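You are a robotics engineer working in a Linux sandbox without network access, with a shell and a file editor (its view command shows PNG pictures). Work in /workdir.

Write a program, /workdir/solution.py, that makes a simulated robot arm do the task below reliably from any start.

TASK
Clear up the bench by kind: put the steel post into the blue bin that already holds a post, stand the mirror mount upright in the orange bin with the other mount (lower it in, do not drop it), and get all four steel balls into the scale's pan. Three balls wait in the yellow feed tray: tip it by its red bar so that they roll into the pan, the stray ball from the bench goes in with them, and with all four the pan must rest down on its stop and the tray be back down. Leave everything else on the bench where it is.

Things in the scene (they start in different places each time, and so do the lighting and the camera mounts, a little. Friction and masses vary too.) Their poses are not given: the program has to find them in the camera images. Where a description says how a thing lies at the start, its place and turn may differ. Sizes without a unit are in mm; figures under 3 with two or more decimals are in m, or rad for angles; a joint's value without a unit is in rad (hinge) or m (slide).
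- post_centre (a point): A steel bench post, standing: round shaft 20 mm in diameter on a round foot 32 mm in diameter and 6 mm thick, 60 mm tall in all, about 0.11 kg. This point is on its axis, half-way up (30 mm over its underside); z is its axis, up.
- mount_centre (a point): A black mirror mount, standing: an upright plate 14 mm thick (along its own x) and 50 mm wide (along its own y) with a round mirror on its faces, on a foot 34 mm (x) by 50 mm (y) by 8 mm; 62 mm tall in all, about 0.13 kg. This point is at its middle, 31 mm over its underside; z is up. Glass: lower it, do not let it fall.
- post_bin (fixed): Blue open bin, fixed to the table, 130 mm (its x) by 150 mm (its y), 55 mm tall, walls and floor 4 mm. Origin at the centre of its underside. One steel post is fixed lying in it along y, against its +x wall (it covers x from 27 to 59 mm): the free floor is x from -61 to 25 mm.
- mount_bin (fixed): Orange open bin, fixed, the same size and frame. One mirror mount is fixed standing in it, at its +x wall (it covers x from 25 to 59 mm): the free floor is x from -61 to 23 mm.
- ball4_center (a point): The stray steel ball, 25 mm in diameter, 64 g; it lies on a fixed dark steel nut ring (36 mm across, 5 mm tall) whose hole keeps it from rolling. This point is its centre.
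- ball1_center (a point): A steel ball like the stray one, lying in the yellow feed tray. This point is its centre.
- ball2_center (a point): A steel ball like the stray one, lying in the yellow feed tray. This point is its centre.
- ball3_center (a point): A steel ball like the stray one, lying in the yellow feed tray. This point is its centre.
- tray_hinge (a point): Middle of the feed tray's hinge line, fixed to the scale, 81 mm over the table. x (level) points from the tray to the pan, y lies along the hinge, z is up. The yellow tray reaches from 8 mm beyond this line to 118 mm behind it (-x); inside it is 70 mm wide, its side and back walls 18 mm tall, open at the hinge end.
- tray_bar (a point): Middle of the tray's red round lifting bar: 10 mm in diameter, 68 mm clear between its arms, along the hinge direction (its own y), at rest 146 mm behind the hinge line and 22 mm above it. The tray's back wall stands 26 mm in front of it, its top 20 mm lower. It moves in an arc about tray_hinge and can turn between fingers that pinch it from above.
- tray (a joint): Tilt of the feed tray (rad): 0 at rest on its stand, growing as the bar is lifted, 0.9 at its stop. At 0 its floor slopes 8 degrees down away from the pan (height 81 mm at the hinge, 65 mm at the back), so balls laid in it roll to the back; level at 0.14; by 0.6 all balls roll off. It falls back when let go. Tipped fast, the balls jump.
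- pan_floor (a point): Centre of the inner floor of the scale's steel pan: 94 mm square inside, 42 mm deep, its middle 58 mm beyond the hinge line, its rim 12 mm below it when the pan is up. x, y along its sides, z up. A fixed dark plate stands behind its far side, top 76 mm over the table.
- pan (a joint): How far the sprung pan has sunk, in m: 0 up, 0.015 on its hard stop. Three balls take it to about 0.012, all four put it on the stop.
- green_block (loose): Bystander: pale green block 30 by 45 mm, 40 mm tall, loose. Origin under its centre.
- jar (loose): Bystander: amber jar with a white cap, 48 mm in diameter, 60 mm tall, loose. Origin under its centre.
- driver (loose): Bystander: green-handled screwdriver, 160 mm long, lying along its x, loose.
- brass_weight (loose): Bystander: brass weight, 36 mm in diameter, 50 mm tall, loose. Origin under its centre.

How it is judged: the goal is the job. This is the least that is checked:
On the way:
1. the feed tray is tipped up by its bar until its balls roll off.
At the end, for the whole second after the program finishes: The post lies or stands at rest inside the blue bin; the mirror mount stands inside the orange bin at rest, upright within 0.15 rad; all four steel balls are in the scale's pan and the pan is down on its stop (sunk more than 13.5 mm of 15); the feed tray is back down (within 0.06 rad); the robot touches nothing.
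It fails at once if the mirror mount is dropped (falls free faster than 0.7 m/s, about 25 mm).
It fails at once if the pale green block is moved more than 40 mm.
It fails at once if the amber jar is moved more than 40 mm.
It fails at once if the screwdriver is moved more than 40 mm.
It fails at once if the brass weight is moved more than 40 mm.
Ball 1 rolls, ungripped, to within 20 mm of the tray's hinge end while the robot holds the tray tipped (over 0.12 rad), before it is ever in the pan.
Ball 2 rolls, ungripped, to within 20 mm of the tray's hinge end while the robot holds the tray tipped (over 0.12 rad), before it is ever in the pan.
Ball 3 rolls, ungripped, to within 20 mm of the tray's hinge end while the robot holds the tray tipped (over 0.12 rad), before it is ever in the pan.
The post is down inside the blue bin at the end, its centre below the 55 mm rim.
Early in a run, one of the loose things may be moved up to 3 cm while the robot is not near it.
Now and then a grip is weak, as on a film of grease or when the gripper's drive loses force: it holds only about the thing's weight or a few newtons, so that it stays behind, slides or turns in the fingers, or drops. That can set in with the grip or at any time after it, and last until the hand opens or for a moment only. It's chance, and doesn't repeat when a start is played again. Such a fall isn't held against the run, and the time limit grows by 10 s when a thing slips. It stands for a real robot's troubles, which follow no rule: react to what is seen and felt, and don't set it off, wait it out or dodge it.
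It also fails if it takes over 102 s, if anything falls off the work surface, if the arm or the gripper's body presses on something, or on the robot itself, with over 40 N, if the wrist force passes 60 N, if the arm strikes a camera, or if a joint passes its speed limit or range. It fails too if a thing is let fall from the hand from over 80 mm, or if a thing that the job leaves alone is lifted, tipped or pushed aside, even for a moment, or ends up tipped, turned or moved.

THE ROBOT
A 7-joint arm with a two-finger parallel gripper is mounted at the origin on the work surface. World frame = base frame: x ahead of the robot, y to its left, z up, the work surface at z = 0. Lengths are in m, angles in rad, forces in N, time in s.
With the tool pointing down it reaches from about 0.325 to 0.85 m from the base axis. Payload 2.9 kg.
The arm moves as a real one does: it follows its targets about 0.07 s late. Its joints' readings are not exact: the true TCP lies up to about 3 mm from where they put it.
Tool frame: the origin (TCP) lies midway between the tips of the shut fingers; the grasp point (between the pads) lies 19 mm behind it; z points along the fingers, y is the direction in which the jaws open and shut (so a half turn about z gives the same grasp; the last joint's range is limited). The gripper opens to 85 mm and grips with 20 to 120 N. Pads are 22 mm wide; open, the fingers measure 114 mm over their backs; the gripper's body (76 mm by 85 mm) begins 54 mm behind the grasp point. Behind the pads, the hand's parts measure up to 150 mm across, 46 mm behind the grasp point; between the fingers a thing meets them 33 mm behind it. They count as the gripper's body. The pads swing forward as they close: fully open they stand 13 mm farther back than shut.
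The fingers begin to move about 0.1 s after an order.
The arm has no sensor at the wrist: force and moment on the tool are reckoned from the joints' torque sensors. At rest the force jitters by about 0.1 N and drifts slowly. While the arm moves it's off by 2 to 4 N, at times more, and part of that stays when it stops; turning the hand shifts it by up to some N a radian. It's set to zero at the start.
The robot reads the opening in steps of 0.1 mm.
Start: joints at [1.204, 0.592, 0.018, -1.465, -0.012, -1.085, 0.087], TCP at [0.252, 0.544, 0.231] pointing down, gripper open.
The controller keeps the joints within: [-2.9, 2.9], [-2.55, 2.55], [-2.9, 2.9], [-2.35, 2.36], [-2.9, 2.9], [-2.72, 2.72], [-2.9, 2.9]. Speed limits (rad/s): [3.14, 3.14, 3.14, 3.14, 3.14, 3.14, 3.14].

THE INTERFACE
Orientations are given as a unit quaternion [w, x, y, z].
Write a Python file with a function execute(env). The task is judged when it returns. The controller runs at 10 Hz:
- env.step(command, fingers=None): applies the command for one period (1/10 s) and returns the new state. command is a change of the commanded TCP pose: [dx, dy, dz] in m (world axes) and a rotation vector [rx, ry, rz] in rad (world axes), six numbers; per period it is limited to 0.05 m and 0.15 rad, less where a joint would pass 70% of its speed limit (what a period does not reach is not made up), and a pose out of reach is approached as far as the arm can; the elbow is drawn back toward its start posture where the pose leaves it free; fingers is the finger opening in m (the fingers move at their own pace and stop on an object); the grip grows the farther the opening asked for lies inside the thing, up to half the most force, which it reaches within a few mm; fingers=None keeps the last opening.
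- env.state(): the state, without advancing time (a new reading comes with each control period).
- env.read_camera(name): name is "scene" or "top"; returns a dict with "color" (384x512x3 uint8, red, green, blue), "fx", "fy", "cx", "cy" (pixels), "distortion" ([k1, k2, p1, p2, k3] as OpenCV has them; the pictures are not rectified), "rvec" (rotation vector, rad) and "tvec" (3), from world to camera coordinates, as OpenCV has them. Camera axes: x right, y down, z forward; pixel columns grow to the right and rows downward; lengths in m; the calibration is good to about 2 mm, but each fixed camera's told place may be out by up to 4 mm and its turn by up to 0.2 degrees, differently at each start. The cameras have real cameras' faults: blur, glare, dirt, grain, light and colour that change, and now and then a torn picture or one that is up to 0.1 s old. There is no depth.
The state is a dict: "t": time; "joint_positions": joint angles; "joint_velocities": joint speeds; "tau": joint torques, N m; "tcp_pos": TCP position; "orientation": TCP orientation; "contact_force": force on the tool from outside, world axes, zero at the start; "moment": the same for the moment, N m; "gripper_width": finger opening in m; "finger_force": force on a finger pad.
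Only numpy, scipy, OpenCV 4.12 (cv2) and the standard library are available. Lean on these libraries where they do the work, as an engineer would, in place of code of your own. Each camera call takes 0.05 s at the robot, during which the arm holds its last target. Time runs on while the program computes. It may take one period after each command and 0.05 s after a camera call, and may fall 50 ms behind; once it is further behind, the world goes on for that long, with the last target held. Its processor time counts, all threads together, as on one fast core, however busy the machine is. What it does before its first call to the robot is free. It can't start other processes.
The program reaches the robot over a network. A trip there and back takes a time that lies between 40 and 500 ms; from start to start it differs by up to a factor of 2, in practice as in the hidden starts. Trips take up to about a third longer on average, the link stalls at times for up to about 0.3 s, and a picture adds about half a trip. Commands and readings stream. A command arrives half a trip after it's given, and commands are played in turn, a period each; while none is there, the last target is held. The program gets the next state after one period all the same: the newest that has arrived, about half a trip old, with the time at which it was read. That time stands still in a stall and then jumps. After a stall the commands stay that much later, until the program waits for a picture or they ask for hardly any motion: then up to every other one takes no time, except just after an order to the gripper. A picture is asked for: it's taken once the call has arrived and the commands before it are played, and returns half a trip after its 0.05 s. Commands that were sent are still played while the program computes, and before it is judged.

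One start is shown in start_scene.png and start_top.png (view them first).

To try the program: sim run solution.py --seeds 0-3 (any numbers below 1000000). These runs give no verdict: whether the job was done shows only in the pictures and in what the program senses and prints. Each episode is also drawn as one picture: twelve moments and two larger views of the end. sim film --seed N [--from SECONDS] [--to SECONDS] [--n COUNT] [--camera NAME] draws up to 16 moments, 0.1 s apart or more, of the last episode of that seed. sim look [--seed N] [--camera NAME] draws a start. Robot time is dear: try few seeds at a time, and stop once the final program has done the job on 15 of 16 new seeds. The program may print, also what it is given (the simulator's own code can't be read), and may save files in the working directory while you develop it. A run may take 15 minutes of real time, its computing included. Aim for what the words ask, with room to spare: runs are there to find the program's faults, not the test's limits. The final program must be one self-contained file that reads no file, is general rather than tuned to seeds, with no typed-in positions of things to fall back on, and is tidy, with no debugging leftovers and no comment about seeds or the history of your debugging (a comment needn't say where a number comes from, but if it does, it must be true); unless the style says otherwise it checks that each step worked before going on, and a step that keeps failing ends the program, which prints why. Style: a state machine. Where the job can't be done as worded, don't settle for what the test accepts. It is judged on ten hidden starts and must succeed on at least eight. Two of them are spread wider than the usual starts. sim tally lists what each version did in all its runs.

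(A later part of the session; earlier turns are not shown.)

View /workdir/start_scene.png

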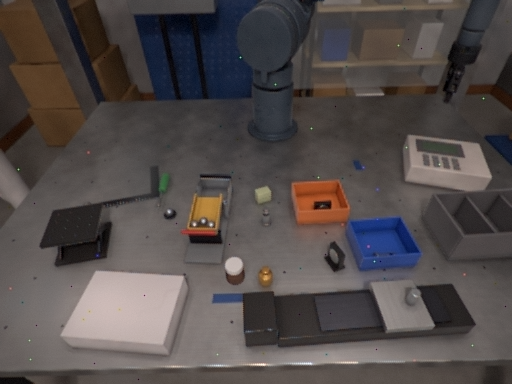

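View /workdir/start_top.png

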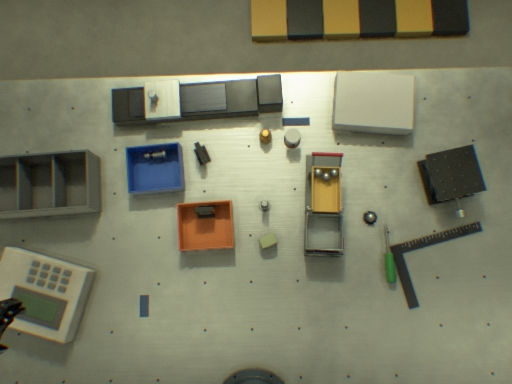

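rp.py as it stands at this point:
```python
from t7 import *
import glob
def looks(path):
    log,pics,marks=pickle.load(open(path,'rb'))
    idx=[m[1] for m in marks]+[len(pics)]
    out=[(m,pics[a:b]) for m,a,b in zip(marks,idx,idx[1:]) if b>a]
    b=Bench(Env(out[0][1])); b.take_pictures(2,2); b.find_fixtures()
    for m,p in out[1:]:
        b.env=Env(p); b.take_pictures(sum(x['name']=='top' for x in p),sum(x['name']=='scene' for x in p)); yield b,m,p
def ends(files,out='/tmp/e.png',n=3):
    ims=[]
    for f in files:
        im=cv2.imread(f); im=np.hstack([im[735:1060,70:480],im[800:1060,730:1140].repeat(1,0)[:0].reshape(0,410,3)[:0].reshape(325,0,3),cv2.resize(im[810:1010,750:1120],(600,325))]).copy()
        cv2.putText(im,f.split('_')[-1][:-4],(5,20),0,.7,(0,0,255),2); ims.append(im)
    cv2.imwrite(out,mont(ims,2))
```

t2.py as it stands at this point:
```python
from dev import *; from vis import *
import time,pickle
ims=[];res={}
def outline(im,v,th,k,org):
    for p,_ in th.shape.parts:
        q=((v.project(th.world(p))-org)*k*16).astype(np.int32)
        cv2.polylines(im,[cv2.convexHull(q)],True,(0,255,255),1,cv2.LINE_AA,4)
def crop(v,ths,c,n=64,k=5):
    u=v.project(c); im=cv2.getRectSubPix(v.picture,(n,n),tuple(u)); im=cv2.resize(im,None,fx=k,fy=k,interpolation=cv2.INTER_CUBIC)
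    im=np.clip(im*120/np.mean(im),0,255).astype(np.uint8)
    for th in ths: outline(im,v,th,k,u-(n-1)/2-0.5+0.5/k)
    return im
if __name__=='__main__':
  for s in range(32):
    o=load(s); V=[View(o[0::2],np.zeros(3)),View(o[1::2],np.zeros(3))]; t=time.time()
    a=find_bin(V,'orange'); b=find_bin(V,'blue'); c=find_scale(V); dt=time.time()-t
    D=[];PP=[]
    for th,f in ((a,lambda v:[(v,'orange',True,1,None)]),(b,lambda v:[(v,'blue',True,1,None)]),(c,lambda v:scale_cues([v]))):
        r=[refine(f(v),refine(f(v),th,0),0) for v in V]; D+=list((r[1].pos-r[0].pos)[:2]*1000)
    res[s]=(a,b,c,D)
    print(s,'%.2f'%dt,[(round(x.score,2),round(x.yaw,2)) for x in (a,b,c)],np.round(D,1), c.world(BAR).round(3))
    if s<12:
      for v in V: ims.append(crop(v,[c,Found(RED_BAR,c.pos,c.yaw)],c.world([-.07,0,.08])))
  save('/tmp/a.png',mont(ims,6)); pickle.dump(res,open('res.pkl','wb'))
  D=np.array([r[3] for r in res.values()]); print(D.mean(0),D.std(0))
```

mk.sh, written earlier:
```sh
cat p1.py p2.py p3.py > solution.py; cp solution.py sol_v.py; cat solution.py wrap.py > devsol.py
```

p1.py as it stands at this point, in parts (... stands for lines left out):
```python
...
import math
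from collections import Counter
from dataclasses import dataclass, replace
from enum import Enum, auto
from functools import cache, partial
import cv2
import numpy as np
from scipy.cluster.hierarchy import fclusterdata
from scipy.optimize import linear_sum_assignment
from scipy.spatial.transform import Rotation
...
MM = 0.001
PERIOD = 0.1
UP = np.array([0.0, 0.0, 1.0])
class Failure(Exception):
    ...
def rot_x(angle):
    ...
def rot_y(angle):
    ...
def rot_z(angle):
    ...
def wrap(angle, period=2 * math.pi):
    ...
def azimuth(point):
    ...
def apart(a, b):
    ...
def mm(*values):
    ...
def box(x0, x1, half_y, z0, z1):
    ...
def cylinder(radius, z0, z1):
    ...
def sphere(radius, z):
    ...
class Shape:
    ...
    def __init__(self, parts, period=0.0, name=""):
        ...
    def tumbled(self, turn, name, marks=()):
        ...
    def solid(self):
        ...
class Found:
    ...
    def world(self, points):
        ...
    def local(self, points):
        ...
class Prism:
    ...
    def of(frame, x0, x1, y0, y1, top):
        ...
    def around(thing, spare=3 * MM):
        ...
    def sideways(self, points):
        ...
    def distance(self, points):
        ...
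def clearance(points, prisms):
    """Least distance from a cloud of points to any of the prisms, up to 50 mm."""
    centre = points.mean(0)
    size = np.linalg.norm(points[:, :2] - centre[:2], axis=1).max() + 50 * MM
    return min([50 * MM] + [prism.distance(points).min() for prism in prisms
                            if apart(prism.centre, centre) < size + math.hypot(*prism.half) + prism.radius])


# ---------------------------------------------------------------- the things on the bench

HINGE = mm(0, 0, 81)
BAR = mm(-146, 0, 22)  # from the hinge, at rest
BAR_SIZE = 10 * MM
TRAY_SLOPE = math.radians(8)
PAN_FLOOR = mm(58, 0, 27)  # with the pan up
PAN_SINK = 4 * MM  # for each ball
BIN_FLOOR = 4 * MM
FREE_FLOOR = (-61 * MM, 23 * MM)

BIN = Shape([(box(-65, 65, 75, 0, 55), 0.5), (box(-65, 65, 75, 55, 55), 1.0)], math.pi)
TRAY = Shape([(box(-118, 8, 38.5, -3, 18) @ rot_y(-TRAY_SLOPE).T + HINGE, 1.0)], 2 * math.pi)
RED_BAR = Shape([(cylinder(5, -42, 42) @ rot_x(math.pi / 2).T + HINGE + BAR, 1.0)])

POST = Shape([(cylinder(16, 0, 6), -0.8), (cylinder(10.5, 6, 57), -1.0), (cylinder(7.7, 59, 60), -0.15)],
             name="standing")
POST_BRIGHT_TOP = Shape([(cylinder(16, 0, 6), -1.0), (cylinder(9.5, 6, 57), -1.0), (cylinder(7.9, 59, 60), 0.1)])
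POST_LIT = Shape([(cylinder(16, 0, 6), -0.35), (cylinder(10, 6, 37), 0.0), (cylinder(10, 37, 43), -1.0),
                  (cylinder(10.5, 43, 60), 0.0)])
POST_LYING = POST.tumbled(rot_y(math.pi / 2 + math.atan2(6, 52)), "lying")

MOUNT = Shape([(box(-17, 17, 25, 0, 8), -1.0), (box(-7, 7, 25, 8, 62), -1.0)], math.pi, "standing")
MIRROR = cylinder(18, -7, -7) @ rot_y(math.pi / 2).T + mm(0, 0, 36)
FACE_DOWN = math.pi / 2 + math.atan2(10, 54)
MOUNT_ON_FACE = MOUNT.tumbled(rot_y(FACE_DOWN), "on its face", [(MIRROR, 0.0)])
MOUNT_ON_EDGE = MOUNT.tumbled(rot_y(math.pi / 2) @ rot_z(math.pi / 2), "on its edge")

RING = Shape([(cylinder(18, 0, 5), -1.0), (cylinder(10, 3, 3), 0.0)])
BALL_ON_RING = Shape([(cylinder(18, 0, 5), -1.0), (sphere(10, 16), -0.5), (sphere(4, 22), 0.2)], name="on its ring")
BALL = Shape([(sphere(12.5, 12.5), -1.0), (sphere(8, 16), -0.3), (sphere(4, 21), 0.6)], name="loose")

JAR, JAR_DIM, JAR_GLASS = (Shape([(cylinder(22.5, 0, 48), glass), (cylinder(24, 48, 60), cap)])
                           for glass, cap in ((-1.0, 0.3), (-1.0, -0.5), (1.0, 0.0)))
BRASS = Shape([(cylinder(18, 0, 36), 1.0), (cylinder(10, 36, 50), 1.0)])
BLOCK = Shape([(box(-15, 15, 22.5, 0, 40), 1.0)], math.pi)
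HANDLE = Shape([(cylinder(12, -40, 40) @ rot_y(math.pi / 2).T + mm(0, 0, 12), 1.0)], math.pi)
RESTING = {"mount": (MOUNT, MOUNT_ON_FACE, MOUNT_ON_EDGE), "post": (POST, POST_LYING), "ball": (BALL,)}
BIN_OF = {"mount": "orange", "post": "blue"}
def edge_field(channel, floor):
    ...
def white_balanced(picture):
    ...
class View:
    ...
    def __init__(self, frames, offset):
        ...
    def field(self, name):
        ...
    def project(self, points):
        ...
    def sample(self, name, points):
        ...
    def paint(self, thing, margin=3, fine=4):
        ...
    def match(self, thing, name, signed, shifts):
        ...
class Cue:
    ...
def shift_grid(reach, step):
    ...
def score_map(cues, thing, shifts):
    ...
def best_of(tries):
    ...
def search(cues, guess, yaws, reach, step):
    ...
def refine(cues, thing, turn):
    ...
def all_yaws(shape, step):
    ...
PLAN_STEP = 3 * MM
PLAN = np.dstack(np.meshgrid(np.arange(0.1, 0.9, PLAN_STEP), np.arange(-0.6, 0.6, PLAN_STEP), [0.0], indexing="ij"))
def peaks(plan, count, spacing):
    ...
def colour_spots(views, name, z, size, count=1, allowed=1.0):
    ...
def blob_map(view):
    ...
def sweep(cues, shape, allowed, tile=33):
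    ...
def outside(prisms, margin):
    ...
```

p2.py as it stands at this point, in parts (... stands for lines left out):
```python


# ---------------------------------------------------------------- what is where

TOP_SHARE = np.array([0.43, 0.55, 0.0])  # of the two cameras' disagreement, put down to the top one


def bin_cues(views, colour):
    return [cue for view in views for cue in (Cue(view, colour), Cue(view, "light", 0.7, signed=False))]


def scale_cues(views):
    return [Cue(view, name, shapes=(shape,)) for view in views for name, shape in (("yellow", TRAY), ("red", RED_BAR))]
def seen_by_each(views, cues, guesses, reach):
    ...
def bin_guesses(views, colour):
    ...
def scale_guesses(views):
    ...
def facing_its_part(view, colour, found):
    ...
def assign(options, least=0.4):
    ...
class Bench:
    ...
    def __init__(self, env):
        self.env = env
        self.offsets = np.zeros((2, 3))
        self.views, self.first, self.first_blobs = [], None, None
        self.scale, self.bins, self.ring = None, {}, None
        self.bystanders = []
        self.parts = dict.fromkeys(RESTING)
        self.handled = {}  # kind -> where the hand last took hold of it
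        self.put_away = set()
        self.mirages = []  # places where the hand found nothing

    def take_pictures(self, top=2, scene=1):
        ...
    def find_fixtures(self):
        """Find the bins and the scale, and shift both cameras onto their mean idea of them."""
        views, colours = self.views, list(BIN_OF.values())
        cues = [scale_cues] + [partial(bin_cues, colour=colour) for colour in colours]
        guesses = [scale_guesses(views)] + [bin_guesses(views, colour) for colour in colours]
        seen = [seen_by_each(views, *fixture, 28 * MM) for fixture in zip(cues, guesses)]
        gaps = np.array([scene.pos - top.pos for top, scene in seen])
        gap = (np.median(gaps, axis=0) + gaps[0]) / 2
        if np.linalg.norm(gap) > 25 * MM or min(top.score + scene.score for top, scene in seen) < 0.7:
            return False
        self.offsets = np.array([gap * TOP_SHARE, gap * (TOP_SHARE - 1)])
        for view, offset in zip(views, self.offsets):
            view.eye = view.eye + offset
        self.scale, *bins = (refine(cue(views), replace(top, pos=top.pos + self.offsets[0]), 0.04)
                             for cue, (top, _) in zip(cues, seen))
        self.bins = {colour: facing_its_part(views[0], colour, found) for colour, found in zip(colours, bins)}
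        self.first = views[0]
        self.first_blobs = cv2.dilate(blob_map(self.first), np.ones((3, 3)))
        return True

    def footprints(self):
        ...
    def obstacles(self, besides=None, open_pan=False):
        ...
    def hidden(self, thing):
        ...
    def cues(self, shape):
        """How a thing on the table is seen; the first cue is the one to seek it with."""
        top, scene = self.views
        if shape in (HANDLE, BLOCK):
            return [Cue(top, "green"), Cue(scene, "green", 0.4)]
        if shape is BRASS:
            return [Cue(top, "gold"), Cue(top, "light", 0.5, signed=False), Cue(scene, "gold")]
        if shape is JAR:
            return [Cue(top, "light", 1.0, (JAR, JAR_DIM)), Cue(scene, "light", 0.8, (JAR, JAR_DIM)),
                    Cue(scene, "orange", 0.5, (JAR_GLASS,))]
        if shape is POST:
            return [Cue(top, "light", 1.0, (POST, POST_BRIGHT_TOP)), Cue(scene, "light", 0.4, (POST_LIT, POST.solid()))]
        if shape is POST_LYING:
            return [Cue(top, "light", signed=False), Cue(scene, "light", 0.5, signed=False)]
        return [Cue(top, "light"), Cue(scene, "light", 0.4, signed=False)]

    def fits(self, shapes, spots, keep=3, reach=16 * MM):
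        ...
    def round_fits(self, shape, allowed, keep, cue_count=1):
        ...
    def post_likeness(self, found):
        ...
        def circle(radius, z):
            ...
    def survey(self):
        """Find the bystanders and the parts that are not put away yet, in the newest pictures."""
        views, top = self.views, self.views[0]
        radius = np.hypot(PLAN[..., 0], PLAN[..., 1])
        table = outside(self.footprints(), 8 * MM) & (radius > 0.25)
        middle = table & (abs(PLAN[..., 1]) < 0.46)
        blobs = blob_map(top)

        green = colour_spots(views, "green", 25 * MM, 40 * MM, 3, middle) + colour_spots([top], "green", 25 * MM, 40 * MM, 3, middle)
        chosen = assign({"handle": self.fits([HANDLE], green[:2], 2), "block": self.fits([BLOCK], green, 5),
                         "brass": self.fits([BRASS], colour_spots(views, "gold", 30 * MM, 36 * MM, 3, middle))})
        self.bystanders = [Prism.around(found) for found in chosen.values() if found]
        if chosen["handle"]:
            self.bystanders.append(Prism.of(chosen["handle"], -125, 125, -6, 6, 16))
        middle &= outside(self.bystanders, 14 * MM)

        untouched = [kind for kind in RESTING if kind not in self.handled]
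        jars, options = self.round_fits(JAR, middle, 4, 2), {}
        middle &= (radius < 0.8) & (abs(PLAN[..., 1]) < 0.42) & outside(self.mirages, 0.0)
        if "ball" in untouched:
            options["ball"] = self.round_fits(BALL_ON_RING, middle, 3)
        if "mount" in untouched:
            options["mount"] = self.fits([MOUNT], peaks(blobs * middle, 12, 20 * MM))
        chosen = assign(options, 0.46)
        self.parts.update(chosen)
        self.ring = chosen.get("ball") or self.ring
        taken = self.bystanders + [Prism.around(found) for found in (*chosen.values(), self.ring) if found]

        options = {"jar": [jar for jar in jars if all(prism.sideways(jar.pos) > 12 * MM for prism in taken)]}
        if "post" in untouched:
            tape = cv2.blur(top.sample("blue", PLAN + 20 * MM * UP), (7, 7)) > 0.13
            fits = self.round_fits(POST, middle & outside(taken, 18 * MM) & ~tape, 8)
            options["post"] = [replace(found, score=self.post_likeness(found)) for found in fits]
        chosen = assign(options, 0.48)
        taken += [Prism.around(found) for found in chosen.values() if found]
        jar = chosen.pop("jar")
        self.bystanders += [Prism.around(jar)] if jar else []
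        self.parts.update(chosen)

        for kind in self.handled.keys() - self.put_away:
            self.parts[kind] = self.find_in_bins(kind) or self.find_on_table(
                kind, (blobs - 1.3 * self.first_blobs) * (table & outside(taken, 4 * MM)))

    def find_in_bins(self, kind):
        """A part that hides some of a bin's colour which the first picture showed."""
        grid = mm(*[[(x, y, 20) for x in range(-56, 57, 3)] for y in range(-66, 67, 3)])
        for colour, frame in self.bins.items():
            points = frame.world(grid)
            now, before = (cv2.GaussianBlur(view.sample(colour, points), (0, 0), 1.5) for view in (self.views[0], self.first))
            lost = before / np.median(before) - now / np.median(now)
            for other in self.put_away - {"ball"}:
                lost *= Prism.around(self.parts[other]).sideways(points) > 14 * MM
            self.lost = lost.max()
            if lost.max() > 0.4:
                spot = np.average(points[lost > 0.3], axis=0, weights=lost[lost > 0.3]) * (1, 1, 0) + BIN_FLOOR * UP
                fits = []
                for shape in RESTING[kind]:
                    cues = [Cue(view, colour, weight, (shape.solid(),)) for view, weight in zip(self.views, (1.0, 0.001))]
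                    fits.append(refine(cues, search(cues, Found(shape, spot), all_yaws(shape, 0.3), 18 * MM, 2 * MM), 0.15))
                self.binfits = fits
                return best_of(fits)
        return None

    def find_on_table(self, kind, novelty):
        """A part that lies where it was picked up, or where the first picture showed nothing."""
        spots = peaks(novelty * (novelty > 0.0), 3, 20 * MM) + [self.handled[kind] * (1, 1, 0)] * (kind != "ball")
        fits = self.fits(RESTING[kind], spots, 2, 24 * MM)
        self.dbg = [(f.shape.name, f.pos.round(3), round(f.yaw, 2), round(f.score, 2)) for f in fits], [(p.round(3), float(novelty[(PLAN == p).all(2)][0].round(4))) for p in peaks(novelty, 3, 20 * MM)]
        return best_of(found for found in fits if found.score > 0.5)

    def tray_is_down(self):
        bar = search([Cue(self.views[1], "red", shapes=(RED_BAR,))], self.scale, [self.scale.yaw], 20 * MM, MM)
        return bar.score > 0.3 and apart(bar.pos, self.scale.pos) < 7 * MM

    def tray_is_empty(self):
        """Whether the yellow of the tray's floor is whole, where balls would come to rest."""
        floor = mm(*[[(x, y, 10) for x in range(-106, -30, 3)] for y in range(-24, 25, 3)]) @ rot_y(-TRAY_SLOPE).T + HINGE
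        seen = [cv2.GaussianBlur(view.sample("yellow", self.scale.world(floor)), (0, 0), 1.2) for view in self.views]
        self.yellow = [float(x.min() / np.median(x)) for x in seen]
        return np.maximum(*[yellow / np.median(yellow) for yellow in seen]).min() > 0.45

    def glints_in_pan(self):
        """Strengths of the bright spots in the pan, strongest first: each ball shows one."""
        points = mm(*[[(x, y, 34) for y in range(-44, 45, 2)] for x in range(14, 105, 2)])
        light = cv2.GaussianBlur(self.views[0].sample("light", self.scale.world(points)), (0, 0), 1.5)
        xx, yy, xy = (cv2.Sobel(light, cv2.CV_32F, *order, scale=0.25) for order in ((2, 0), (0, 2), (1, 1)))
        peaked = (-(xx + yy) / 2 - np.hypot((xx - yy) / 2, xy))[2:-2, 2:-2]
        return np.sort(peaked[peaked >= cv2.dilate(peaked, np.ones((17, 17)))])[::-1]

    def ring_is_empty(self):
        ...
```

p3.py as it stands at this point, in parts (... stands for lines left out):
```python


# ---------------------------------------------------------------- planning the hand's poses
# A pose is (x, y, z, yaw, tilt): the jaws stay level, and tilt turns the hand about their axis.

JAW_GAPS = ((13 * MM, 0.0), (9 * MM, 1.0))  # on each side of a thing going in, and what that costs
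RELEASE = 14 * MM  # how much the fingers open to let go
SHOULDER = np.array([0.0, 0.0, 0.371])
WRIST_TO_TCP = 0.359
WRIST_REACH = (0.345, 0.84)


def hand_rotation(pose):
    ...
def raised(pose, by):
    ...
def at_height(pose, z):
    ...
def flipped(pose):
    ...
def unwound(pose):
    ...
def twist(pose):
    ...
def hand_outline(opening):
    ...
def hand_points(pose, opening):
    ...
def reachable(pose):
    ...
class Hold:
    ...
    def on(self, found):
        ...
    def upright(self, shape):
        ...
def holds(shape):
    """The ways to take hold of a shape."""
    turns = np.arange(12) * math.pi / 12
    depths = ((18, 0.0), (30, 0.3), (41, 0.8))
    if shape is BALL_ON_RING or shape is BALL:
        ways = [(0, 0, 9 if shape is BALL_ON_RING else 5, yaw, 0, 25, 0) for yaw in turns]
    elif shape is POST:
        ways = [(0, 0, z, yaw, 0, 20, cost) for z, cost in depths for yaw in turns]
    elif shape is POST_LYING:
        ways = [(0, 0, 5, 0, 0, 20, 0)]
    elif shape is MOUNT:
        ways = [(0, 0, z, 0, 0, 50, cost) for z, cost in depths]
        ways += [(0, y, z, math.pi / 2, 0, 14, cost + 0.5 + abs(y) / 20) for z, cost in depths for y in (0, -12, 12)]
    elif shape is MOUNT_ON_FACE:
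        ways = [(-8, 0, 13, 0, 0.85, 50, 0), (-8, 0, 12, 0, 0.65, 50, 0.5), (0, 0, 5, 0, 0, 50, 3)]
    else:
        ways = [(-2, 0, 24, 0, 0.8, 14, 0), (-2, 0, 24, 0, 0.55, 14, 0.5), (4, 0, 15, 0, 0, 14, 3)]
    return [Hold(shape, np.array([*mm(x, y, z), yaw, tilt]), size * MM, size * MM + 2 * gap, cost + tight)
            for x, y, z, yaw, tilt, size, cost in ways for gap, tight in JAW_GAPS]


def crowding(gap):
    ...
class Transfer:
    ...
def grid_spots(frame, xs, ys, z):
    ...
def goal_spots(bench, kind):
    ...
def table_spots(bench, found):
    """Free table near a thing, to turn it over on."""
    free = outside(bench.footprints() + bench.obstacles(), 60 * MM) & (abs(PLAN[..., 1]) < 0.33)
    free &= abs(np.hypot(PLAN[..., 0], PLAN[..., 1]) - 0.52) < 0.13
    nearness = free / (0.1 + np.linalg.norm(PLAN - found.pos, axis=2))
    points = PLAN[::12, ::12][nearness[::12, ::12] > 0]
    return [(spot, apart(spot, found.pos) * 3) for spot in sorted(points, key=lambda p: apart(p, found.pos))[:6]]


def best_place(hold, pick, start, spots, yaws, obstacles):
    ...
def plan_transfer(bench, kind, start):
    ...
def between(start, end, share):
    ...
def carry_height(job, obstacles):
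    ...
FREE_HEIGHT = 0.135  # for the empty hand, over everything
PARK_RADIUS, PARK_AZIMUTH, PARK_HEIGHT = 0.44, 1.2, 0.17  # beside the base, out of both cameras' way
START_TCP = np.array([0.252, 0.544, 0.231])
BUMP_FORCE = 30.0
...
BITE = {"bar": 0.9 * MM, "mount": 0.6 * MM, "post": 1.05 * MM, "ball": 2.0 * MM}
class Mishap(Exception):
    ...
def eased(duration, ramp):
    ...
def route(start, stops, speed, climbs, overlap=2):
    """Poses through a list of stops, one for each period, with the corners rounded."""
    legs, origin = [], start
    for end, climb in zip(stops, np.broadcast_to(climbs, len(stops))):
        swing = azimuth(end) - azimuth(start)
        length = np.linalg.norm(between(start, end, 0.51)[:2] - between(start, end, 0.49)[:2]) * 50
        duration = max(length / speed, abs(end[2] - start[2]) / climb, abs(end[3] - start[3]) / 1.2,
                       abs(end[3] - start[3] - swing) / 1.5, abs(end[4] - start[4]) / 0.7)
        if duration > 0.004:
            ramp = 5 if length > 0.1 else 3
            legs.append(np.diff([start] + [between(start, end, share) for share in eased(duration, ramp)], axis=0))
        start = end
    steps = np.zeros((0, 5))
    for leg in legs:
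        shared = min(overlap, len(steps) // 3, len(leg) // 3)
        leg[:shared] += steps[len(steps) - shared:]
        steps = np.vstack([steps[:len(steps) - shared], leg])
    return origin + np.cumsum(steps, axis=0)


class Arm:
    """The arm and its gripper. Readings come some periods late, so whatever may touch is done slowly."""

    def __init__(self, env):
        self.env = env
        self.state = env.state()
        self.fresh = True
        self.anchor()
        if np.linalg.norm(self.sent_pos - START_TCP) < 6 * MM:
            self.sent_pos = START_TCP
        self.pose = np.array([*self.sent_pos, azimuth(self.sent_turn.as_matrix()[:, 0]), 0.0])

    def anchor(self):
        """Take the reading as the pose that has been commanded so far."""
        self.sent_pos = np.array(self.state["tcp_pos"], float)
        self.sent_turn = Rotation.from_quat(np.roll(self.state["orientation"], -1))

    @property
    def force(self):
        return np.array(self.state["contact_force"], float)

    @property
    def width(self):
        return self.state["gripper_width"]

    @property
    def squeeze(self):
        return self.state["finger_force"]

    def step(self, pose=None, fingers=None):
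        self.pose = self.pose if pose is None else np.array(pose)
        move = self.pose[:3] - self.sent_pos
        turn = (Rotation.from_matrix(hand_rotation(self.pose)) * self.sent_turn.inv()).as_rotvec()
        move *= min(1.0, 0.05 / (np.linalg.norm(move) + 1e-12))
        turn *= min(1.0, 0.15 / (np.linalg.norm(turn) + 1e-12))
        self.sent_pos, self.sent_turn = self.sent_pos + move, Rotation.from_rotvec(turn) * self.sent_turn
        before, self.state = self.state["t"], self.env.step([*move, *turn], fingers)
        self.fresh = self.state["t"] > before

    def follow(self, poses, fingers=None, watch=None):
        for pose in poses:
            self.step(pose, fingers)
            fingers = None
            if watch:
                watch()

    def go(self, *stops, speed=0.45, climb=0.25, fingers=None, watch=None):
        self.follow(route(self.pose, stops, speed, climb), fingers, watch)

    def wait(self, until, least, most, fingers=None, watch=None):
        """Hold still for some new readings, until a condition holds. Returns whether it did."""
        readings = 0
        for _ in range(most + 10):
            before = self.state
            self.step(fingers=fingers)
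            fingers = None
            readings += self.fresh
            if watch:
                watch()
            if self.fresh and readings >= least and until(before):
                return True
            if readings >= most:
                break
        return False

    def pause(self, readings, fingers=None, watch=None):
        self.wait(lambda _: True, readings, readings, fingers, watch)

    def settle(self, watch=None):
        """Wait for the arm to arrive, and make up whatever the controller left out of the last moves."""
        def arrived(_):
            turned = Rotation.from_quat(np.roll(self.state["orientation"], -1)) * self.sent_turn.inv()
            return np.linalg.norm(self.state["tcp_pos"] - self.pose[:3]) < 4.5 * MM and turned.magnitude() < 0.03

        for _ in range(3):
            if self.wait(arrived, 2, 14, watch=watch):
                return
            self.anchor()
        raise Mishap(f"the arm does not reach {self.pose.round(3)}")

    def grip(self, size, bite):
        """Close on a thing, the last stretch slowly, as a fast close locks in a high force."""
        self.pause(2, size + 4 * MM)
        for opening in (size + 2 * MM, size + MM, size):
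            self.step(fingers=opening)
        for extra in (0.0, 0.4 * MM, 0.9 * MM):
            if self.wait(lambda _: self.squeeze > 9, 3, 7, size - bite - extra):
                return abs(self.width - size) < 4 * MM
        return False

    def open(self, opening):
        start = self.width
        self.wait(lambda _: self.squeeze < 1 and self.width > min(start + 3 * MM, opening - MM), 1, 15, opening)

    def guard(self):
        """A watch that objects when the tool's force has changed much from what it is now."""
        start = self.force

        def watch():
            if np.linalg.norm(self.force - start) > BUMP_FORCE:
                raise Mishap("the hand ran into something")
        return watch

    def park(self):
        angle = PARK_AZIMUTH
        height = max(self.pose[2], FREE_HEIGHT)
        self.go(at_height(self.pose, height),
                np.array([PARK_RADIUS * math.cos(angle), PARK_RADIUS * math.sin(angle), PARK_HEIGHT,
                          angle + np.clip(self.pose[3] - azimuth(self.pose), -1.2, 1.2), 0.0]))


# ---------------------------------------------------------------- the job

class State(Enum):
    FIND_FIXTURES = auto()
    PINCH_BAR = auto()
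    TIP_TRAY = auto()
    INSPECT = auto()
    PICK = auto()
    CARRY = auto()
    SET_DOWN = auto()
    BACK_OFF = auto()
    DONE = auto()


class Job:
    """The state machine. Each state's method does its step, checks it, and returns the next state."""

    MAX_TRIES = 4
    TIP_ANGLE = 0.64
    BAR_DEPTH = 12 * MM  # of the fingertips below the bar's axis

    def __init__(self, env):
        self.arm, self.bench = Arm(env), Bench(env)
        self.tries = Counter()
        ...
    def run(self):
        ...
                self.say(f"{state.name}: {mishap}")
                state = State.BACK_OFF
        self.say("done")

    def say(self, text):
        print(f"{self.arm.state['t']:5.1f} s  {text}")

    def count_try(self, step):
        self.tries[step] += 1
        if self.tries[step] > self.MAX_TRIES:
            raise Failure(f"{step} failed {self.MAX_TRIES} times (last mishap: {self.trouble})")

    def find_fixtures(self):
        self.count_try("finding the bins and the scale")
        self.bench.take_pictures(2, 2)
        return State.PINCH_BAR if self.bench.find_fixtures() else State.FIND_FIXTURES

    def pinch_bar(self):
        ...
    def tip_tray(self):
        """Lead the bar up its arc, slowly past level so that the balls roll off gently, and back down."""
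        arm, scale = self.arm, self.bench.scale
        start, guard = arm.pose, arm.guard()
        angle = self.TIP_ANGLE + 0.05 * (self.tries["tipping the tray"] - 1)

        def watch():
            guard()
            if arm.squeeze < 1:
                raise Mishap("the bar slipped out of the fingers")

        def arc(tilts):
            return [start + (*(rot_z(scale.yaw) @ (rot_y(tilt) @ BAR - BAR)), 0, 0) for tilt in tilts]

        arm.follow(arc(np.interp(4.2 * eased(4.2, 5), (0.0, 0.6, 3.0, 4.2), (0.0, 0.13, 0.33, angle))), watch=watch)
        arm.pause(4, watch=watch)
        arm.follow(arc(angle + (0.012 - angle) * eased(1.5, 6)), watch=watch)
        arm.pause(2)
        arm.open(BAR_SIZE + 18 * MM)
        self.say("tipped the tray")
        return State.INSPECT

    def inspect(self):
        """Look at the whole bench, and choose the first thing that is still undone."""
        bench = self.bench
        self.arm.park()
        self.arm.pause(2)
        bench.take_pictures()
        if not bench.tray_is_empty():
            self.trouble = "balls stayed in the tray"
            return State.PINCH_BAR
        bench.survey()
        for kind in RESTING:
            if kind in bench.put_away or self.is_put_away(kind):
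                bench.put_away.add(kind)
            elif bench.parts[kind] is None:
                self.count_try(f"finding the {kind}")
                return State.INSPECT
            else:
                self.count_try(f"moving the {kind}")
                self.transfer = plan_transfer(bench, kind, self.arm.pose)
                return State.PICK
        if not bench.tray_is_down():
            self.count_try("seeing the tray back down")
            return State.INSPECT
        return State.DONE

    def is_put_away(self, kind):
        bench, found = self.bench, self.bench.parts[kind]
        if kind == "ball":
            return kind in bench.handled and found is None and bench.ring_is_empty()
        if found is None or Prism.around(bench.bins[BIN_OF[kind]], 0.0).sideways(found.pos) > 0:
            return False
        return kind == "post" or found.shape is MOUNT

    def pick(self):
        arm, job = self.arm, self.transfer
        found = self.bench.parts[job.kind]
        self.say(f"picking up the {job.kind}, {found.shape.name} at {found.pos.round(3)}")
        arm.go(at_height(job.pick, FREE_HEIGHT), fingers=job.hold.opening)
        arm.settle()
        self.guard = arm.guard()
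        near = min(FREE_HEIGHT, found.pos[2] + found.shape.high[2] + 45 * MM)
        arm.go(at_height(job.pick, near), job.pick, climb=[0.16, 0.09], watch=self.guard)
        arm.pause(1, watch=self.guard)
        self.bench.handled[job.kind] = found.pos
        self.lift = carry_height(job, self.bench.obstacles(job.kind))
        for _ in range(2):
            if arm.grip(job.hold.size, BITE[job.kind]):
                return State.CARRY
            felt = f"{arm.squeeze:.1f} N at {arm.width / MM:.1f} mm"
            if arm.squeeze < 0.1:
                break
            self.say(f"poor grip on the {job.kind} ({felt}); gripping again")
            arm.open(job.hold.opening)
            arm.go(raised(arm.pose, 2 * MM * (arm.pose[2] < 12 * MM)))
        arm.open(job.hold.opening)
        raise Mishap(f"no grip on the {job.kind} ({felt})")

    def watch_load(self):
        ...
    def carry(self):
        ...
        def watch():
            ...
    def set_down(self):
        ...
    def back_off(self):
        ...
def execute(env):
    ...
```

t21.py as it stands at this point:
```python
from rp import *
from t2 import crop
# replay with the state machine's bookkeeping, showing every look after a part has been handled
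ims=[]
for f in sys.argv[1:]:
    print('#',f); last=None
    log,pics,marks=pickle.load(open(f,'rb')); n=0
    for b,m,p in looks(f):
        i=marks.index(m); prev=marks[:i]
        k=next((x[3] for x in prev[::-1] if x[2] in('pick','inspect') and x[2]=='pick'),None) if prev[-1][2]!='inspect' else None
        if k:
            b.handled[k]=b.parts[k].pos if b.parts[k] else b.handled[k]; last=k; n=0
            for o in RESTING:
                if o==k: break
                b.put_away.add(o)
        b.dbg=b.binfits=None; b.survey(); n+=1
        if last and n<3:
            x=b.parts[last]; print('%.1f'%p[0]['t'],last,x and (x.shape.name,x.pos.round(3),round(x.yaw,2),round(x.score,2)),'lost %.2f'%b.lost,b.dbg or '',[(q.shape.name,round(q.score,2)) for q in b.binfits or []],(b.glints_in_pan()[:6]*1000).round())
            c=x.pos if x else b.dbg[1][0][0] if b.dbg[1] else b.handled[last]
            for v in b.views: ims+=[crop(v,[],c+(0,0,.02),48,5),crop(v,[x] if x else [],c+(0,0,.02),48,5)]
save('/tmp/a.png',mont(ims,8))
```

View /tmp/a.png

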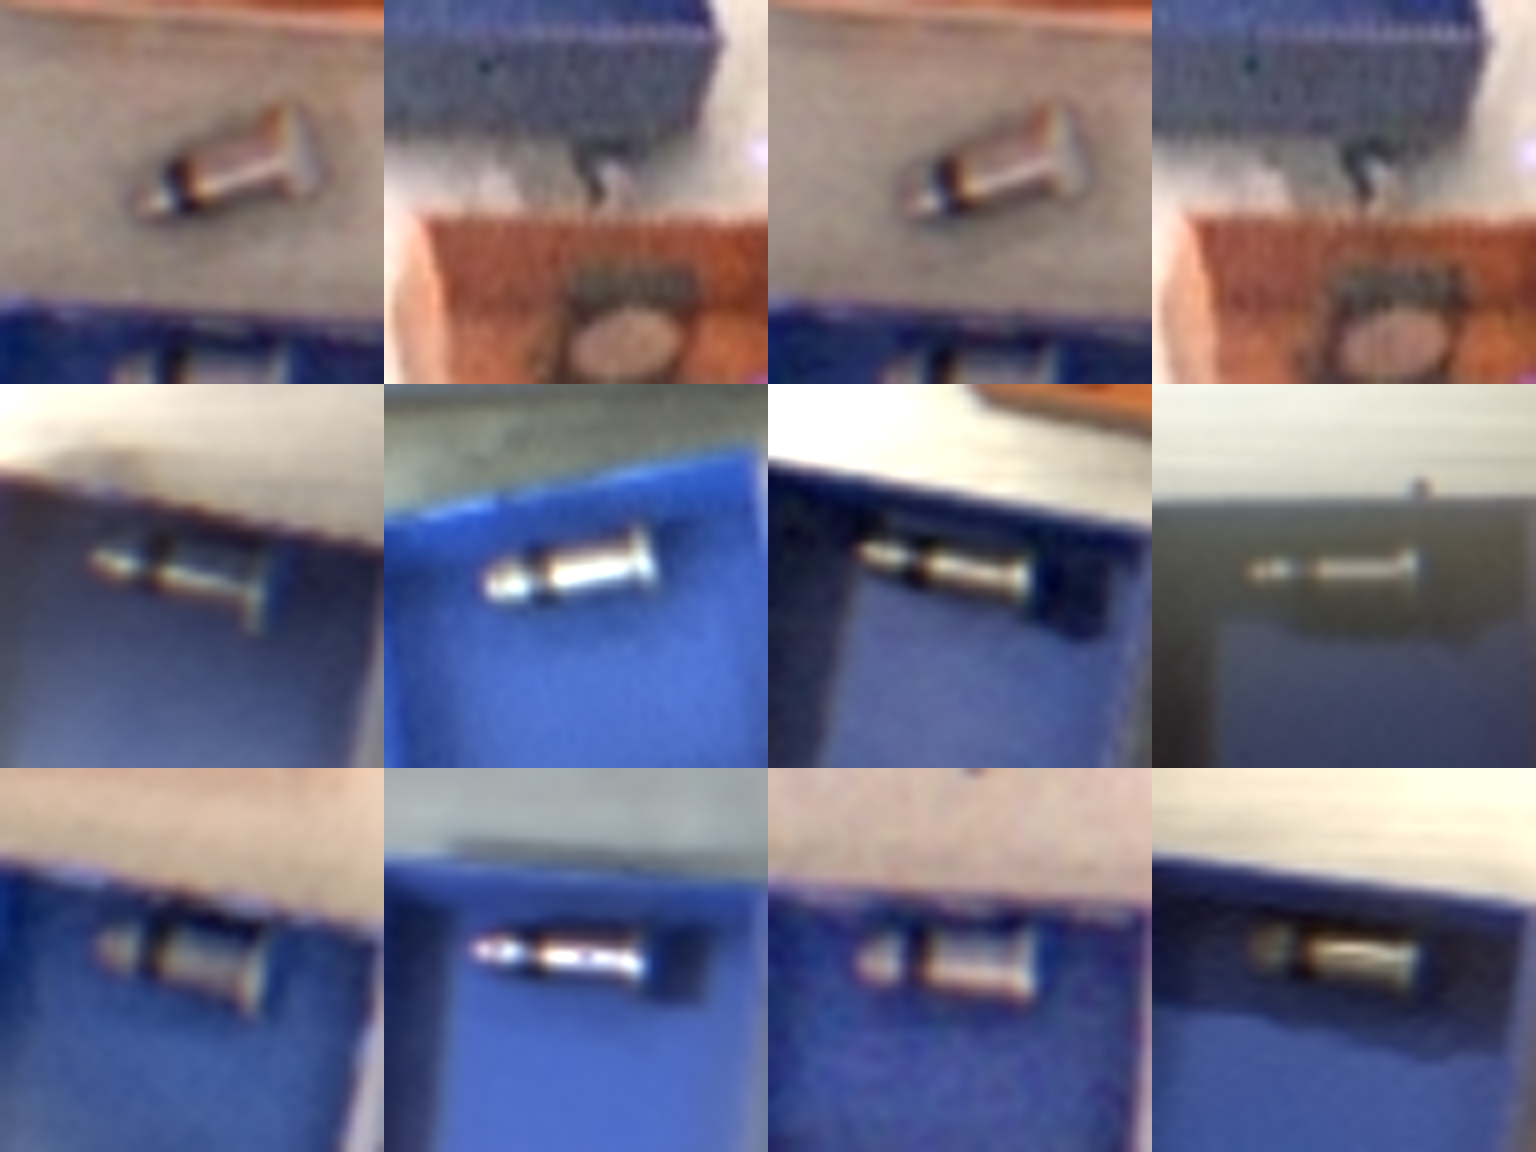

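```bash
cd /workdir && cp p1.py p1.bak && cp p2.py p2.bak && cp p3.py p3.bak && python - <<'E'
def sub(path, pairs):
    s=open(path).read()
    for a,b in pairs:
        assert s.count(a)==1,(path,a,s.count(a))
        s=s.replace(a,b)
    open(path,'w').write(s)
sub('p1.py',[
('FREE_FLOOR = (-61 * MM, 23 * MM)\n',''),
('POST_LYING = POST.tumbled(rot_y(math.pi / 2 + math.atan2(6, 52)), "lying")',
 '''GLEAM, BAND = cylinder(4, 1, 58) + mm(-5, 0, 0), cylinder(10.5, 38, 44)
POST_LYING = POST.tumbled(rot_y(math.pi / 2 + math.atan2(6, 52)), "lying", [(GLEAM, 1.5), (BAND, -3.0)])'''),
('MOUNT_ON_EDGE = MOUNT.tumbled(rot_y(math.pi / 2) @ rot_z(math.pi / 2), "on its edge")',
 'MOUNT_ON_EDGE = MOUNT.tumbled(rot_y(math.pi / 2) @ rot_z(math.pi / 2), "on its edge")'),
('RING = Shape([(cylinder(18, 0, 5), -1.0), (cylinder(10, 3, 3), 0.0)])\nBALL_ON','BALL_ON'),
])
s=open('p2.py').read()
i=s.index('        for kind in self.handled.keys() - self.put_away:'); j=s.index('    def tray_is_down')
s=s[:i]+'''        for kind in self.handled.keys() - self.put_away:
            self.parts[kind] = self.find_in_bins(kind) or self.find_on_table(kind, table & outside(taken, 4 * MM))

    def find_in_bins(self, kind):
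        """A part that hides some of a bin's colour which showed before it was picked up."""
        grid = mm(*[[(x, y, 20) for x in range(-56, 57, 3)] for y in range(-66, 67, 3)])
        for colour, frame in self.bins.items():
            points = frame.world(grid)
            now, before = (cv2.GaussianBlur(view.sample(colour, points), (0, 0), 1.5)
                           for view in (self.views[0], self.before))
            covered = before / np.median(before) - now / np.median(now)
            if covered.max() < 0.4:
                continue
            spot = np.average(points[covered > 0.3], axis=0, weights=covered[covered > 0.3])
            spot[2] = BIN_FLOOR
            fits = []
            for shape in RESTING[kind]:
                cues = [Cue(self.views[0], colour, shapes=(shape.solid(),))]
                found = refine(cues, search(cues, Found(shape, spot), all_yaws(shape, 0.3), 18 * MM, 2 * MM), 0.15)
                as_placed = kind in self.delivered and shape is MOUNT and apart(found.pos, self.handled[kind]) < 12 * MM
                fits.append(replace(found, score=found.score + 0.15 * as_placed))
            return best_of(fits)
        return None

    def find_on_table(self, kind, allowed):
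        """A part that lies where the hand last had it, or where nothing was before it was picked up."""
        novelty = blob_map(self.views[0]) - 1.3 * cv2.dilate(blob_map(self.before), np.ones((3, 3)))
        allowed = allowed & (PLAN[..., 0] > PARKED_ARM_X) & (np.hypot(PLAN[..., 0], PLAN[..., 1]) < 0.86)
        spots = peaks(novelty * (allowed & (novelty > 0.008)), 3, 20 * MM)
        if kind not in self.delivered and kind != "ball":
            spots.append(self.handled[kind] * (1, 1, 0))
        fits = [replace(found, score=self.post_likeness(found)) if found.shape is POST else found
                for found in self.fits(RESTING[kind], spots, 2, 24 * MM)]
        return best_of(found for found in fits if found.score > (0.6 if kind in self.delivered else 0.45))

'''+s[j:]
i=s.index('    def glints_in_pan')
s=s[:i]+'''    def new_glint_in_pan(self):
        """Whether the pan shows a bright spot, as a ball makes one, that it lacked before the ball was picked up."""
        points = self.scale.world(mm(*[[(x, y, 34) for y in range(-44, 45, 2)] for x in range(14, 105, 2)]))

        def peaked(view):
            light = cv2.GaussianBlur(view.sample("light", points), (0, 0), 1.5)
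            xx, yy, xy = (cv2.Sobel(light, cv2.CV_32F, *order, scale=0.25) for order in ((2, 0), (0, 2), (1, 1)))
            return (-(xx + yy) / 2 - np.hypot((xx - yy) / 2, xy))[2:-2, 2:-2]

        return (peaked(self.views[0]) - cv2.dilate(peaked(self.before), np.ones((5, 5)))).max() > 0.015
'''
open('p2.py','w').write(s)
sub('p2.py',[
('TOP_SHARE = np.array([0.43, 0.55, 0.0])  # of the two cameras\' disagreement, put down to the top one\n',
 'TOP_SHARE = np.array([0.43, 0.55, 0.0])  # of the two cameras\' disagreement, put down to the top one\nPARKED_ARM_X = 0.25  # in the top view the parked arm stays behind this line\n'),
('        self.views, self.first, self.first_blobs = [], None, None\n','        self.views = []\n        self.before = None  # the top view from before the part in hand was first touched\n'),
('''        self.handled = {}  # kind -> where the hand last took hold of it
        self.put_away = set()
        self.mirages = []  # places where the hand found nothing
''','''        self.handled = {}  # kind -> where the hand last had it
        self.delivered = set()  # felt between the fingers until they opened at the goal
        self.put_away = set()  # checked afterwards
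'''),
('''        self.first = views[0]
        self.first_blobs = cv2.dilate(blob_map(self.first), np.ones((3, 3)))
''',''),
('''        if shape is POST_LYING:
            return [Cue(top, "light", signed=False), Cue(scene, "light", 0.5, signed=False)]
''',''),
('        blobs = blob_map(top)\n',''),
('peaks(blobs * middle, 12','peaks(blob_map(top) * middle, 12'),
(' & outside(self.mirages, 0.0)',''),
('        self.yellow = [float(x.min() / np.median(x)) for x in seen]\n',''),
('''        green = colour_spots(views, "green", 25 * MM, 40 * MM, 3, middle) + colour_spots([top], "green", 25 * MM, 40 * MM, 3, middle)
''','''        green = [spot for used in (views, [top]) for spot in colour_spots(used, "green", 25 * MM, 40 * MM, 3, middle)]
'''),
])
s=open('p3.py').read()
i=s.index('        bench.survey()\n        for kind in RESTING:'); j=s.index('    def pick(self):')
s=s[:i]+'''        earlier = dict(bench.parts)
        bench.survey()
        kind = next((kind for kind in RESTING if not self.is_put_away(kind)), None)
        if kind is None:
            if bench.tray_is_down():
                return State.DONE
            self.count_try("seeing the tray back down")
            return State.INSPECT
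        if kind == "ball" and bench.parts[kind] is None and kind in bench.handled:
            bench.parts[kind] = bench.ring  # a full ring and an empty one look much alike; the fingers can tell
        found, last = bench.parts[kind], earlier[kind]
        if found is None or (found.shape in (BALL, POST_LYING) and not (last and apart(found.pos, last.pos) < 3 * MM)):
            self.count_try(f"seeing the {kind} at rest", self.MAX_LOOKS)
            return State.INSPECT
        self.count_try(f"moving the {kind}")
        if kind not in bench.handled:
            bench.before = bench.views[0]
        self.transfer = plan_transfer(bench, kind, self.arm.pose)
        return State.PICK

    def is_put_away(self, kind):
        """Whether a part is seen at its goal, or else was let go there and is seen nowhere else."""
        bench, found = self.bench, self.bench.parts[kind]
        if kind in bench.handled and kind not in bench.put_away:
            if kind == "ball":
                seen = bench.new_glint_in_pan()
            else:
                in_bin = found and Prism.around(bench.bins[BIN_OF[kind]], 0.0).sideways(found.pos) < 0
                seen = in_bin and (kind == "post" or found.shape is MOUNT)
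            if seen or (found is None and kind in bench.delivered):
                bench.put_away.add(kind)
                self.say(f"the {kind} is put away" + ("" if seen else " (felt, but not seen)"))
        return kind in bench.put_away

'''+s[j:]
open('p3.py','w').write(s)
sub('p3.py',[
('    MAX_TRIES = 4\n','    MAX_TRIES, MAX_LOOKS = 4, 8\n'),
('''    def count_try(self, step):
        self.tries[step] += 1
        if self.tries[step] > self.MAX_TRIES:
            raise Failure(f"{step} failed {self.MAX_TRIES} times (last mishap: {self.trouble})")
''','''    def count_try(self, step, most=MAX_TRIES):
        self.tries[step] += 1
        if self.tries[step] > most:
            raise Failure(f"{step} failed {most} times (last mishap: {self.trouble})")
'''),
('        self.bench.handled[job.kind] = found.pos\n','        self.bench.handled[job.kind] = found.pos\n        self.bench.delivered.discard(job.kind)\n'),
('''        arm.pause(2)
        arm.open(job.hold.size + RELEASE)
''','''        arm.pause(2, watch=self.watch_load)
        arm.open(job.hold.size + RELEASE)
        self.bench.handled[job.kind] = job.place[:3] + hand_rotation(job.place) @ job.load.mean(0)
        if job.to_goal:
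            self.bench.delivered.add(job.kind)
'''),
('((13 * MM, 0.0), (9 * MM, 1.0))','((13 * MM, 0.0), (9 * MM, 1.0), (5 * MM, 8.0))'),
('''    nearness = free / (0.1 + np.linalg.norm(PLAN - found.pos, axis=2))
    points = PLAN[::12, ::12][nearness[::12, ::12] > 0]
''','''    points = PLAN[::12, ::12][free[::12, ::12]]
'''),
('ways = [(0, 0, 5, 0, 0, 20, 0)]','ways = [(x, 0, 5, 0, 0, 20, abs(x) / 10) for x in (-3, 8, -10)]'),
('(-8, 0, 12, 0, 0.65, 50, 0.5), (0, 0, 5, 0, 0, 50, 3)]','(-8, 0, 12, 0, 0.65, 50, 0.5)]\n        ways += [(x, 0, 5, 0, 0, 50, 3 + abs(x) / 10) for x in (0, -14, 14)]'),
('(-2, 0, 24, 0, 0.55, 14, 0.5), (4, 0, 15, 0, 0, 14, 3)]','(-2, 0, 24, 0, 0.55, 14, 0.5)]\n        ways += [(x, 0, 15, 0, 0, 14, 3 + x / 10) for x in (4, 16)]'),
])
E
sh mk.sh
cat > t21.py <<'E'
from rp import *
from t2 import crop
import sol_v
# replay with the state machine's bookkeeping, showing every look after a part has been handled
ims=[]; ALL='-a' in sys.argv
_bo=sol_v.best_of; LAST=[]
for f in [a for a in sys.argv[1:] if a[0]!='-']:
    print('#',f); last=None
    log,pics,marks=pickle.load(open(f,'rb')); n=0; pv=None
    for b,m,p in looks(f):
        i=marks.index(m); prev=marks[:i]
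        k=next((x[3] for x in prev[::-1] if x[2]=='pick'),None) if prev[-1][2]!='inspect' else None
        if k:
            if k not in b.handled: b.before=pv
            b.handled[k]=b.parts[k].pos if b.parts[k] else b.handled.get(k,np.zeros(3)); last=k; n=0; b.delivered.discard(k)
            if prev[-1][2]=='set_down':
                b.handled[k]=log[m[0]-1][0][:3]
                if any(q.sideways(b.handled[k])<0 for q in b.footprints()): b.delivered.add(k)
            for o in RESTING:
                if o==k: break
                b.put_away.add(o)
        b.survey(); n+=1; pv=b.views[0]
        if last and n<3:
            x=b.parts[last]
            def spy(t):
                t=list(t)
                if sys._getframe(1).f_code.co_name=='find_in_bins': LAST.append([(q.shape.name,round(q.score,2)) for q in t]+[round(float(sys._getframe(1).f_locals['covered'].max()),2)])
                if sys._getframe(1).f_code.co_name=='find_on_table': LAST.append([(q.shape.name,q.pos[:2].round(2).tolist(),round(float(q.score),2)) for q in sys._getframe(1).f_locals['fits']])
                return _bo(t)
            sol_v.best_of=spy; LAST.clear(); b.survey(); sol_v.best_of=_bo
            print('%.1f'%p[0]['t'],last,x and (x.shape.name,x.pos.round(3),round(float(x.yaw),2)),LAST,'glint',b.new_glint_in_pan())
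            c=x.pos if x else b.handled[last]*(1,1,0)
            if ALL or last not in b.delivered:
              for v in b.views: ims+=[crop(v,[],c+(0,0,.02),48,5),crop(v,[x] if x else [],c+(0,0,.02),48,5)]
if ims: save('/tmp/a.png',mont(ims,8))
E
python t21.py runs/r427561017.pkl runs/r469558426.pkl runs/r456853294.pkl runs/r464598987.pkl runs/r231854286.pkl runs/r230208824.pkl runs/r228574500.pkl runs/r227430739.pkl 2>&1 | cut -c1-420
```

```text
# runs/r427561017.pkl
28.3 mount ('on its edge', array([0.438, 0.323, 0.004]), 1.22) [[('standing', 0.47), ('on its face', 0.46), ('on its edge', 0.58), 0.9]] glint False
# runs/r469558426.pkl
29.7 mount ('standing', array([ 0.428, -0.266,  0.   ]), 2.19) [[('standing', [0.43, -0.27], 0.86), ('on its face', [0.44, -0.28], 0.34), ('on its edge', [0.44, -0.27], 0.43)]] glint False
44.7 mount ('standing', array([0.572, 0.254, 0.004]), -0.02) [[('standing', 0.96), ('on its face', 0.36), ('on its edge', 0.69), 0.96]] glint False
55.5 post ('lying', array([0.469, 0.26 , 0.   ]), 1.84) [[('standing', [0.46, 0.27], 0.45), ('standing', [0.64, 0.05], 0.29), ('lying', [0.47, 0.26], 0.48), ('lying', [0.61, 0.08], 0.21)]] glint False
57.2 post ('lying', array([0.469, 0.261, 0.   ]), 1.84) [[('standing', [0.46, 0.27], 0.47), ('standing', [0.59, 0.05], 0.3), ('lying', [0.47, 0.26], 0.49), ('lying', [0.59, 0.07], 0.21)]] glint False
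# runs/r456853294.pkl
27.7 mount ('on its face', array([0.717, 0.162, 0.   ]), 0.55) [[('standing', [0.69, 0.15], 0.56), ('standing', [0.69, 0.15], 0.56), ('on its face', [0.72, 0.16], 0.93), ('on its face', [0.67, 0.14], 0.41), ('on its edge', [0.7, 0.17], 0.45), ('on its edge', [0.69, 0.15], 0.52)]] glint False
40.0 mount ('on its face', array([0.639, 0.088, 0.   ]), 1.31) [[('standing', [0.62, 0.07], 0.55), ('standing', [0.62, 0.07], 0.55), ('on its face', [0.64, 0.09], 0.93), ('on its face', [0.64, 0.09], 0.93), ('on its edge', [0.63, 0.07], 0.56), ('on its edge', [0.63, 0.07], 0.56)]] glint False
42.0 mount ('on its face', array([0.639, 0.088, 0.   ]), 1.31) [[('standing', [0.62, 0.07], 0.55), ('standing', [0.62, 0.07], 0.55), ('on its face', [0.64, 0.09], 0.93), ('on its face', [0.64, 0.09], 0.93), ('on its edge', [0.63, 0.07], 0.56), ('on its edge', [0.63, 0.07], 0.56)]] glint False
# runs/r464598987.pkl
29.0 mount ('on its edge', array([ 0.468, -0.125,  0.   ]), 1.43) [[('standing', [0.48, -0.08], 0.53), ('standing', [0.48, -0.08], 0.54), ('on its face', [0.45, -0.13], 0.49), ('on its face', [0.49, -0.11], 0.27), ('on its edge', [0.47, -0.13], 0.63), ('on its edge', [0.47, -0.11], 0.61)]] glint False
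45.1 mount ('on its face', array([0.486, 0.141, 0.   ]), 5.54) [[('standing', [0.47, 0.15], 0.41), ('standing', [0.44, -0.05], 0.42), ('on its face', [0.49, 0.14], 0.8), ('on its face', [0.44, -0.03], 0.21), ('on its edge', [0.48, 0.16], 0.52), ('on its edge', [0.44, -0.04], 0.33)]] glint False
58.1 mount ('on its face', array([0.486, 0.141, 0.   ]), 5.54) [[('standing', [0.47, 0.15], 0.42), ('standing', [0.47, 0.15], 0.42), ('on its face', [0.49, 0.14], 0.8), ('on its face', [0.49, 0.14], 0.81), ('on its edge', [0.48, 0.16], 0.51), ('on its edge', [0.48, 0.16], 0.52)]] glint False
# runs/r231854286.pkl
29.9 mount ('standing', array([0.509, 0.322, 0.004]), 3.02) [[('standing', 0.96), ('on its face', 0.44), ('on its edge', 0.71), 0.99]] glint False
42.5 post ('standing', array([0.32 , 0.294, 0.004]), 0.0) [[('standing', 0.93), ('lying', 0.58), 0.86]] glint False
55.6 ball None [[('loose', [0.29, -0.48], 0.42), ('loose', [0.23, -0.6], 0.31)]] glint True
# runs/r230208824.pkl
30.9 mount ('standing', array([0.68 , 0.175, 0.004]), 2.98) [[('standing', 0.85), ('on its face', 0.45), ('on its edge', 0.55), 0.78]] glint False
43.3 post ('standing', array([0.525, 0.268, 0.004]), 0.0) [[('standing', 0.83), ('lying', 0.52), 0.84]] glint False
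54.8 ball None [[('loose', [0.23, -0.25], 0.39), ('loose', [0.26, -0.5], 0.32)]] glint True
# runs/r228574500.pkl
29.0 mount ('standing', array([0.289, 0.318, 0.004]), 3.05) [[('standing', 0.93), ('on its face', 0.43), ('on its edge', 0.61), 0.82]] glint False
41.9 post ('standing', array([0.508, 0.276, 0.004]), 0.0) [[('standing', 0.87), ('lying', 0.58), 1.34]] glint False
54.1 ball None [[('loose', [0.23, -0.19], 0.37), ('loose', [0.29, -0.58], 0.3)]] glint True
# runs/r227430739.pkl
29.1 mount ('standing', array([0.501, 0.244, 0.004]), -0.02) [[('standing', 0.96), ('on its face', 0.36), ('on its edge', 0.68), 0.97]] glint False
41.1 post ('standing', array([0.676, 0.168, 0.004]), 0.0) [[('standing', 0.9), ('lying', 0.57), 0.79]] glint False
52.9 ball None [[('loose', [0.3, -0.43], 0.47), ('loose', [0.31, -0.57], 0.33)]] glint True
```

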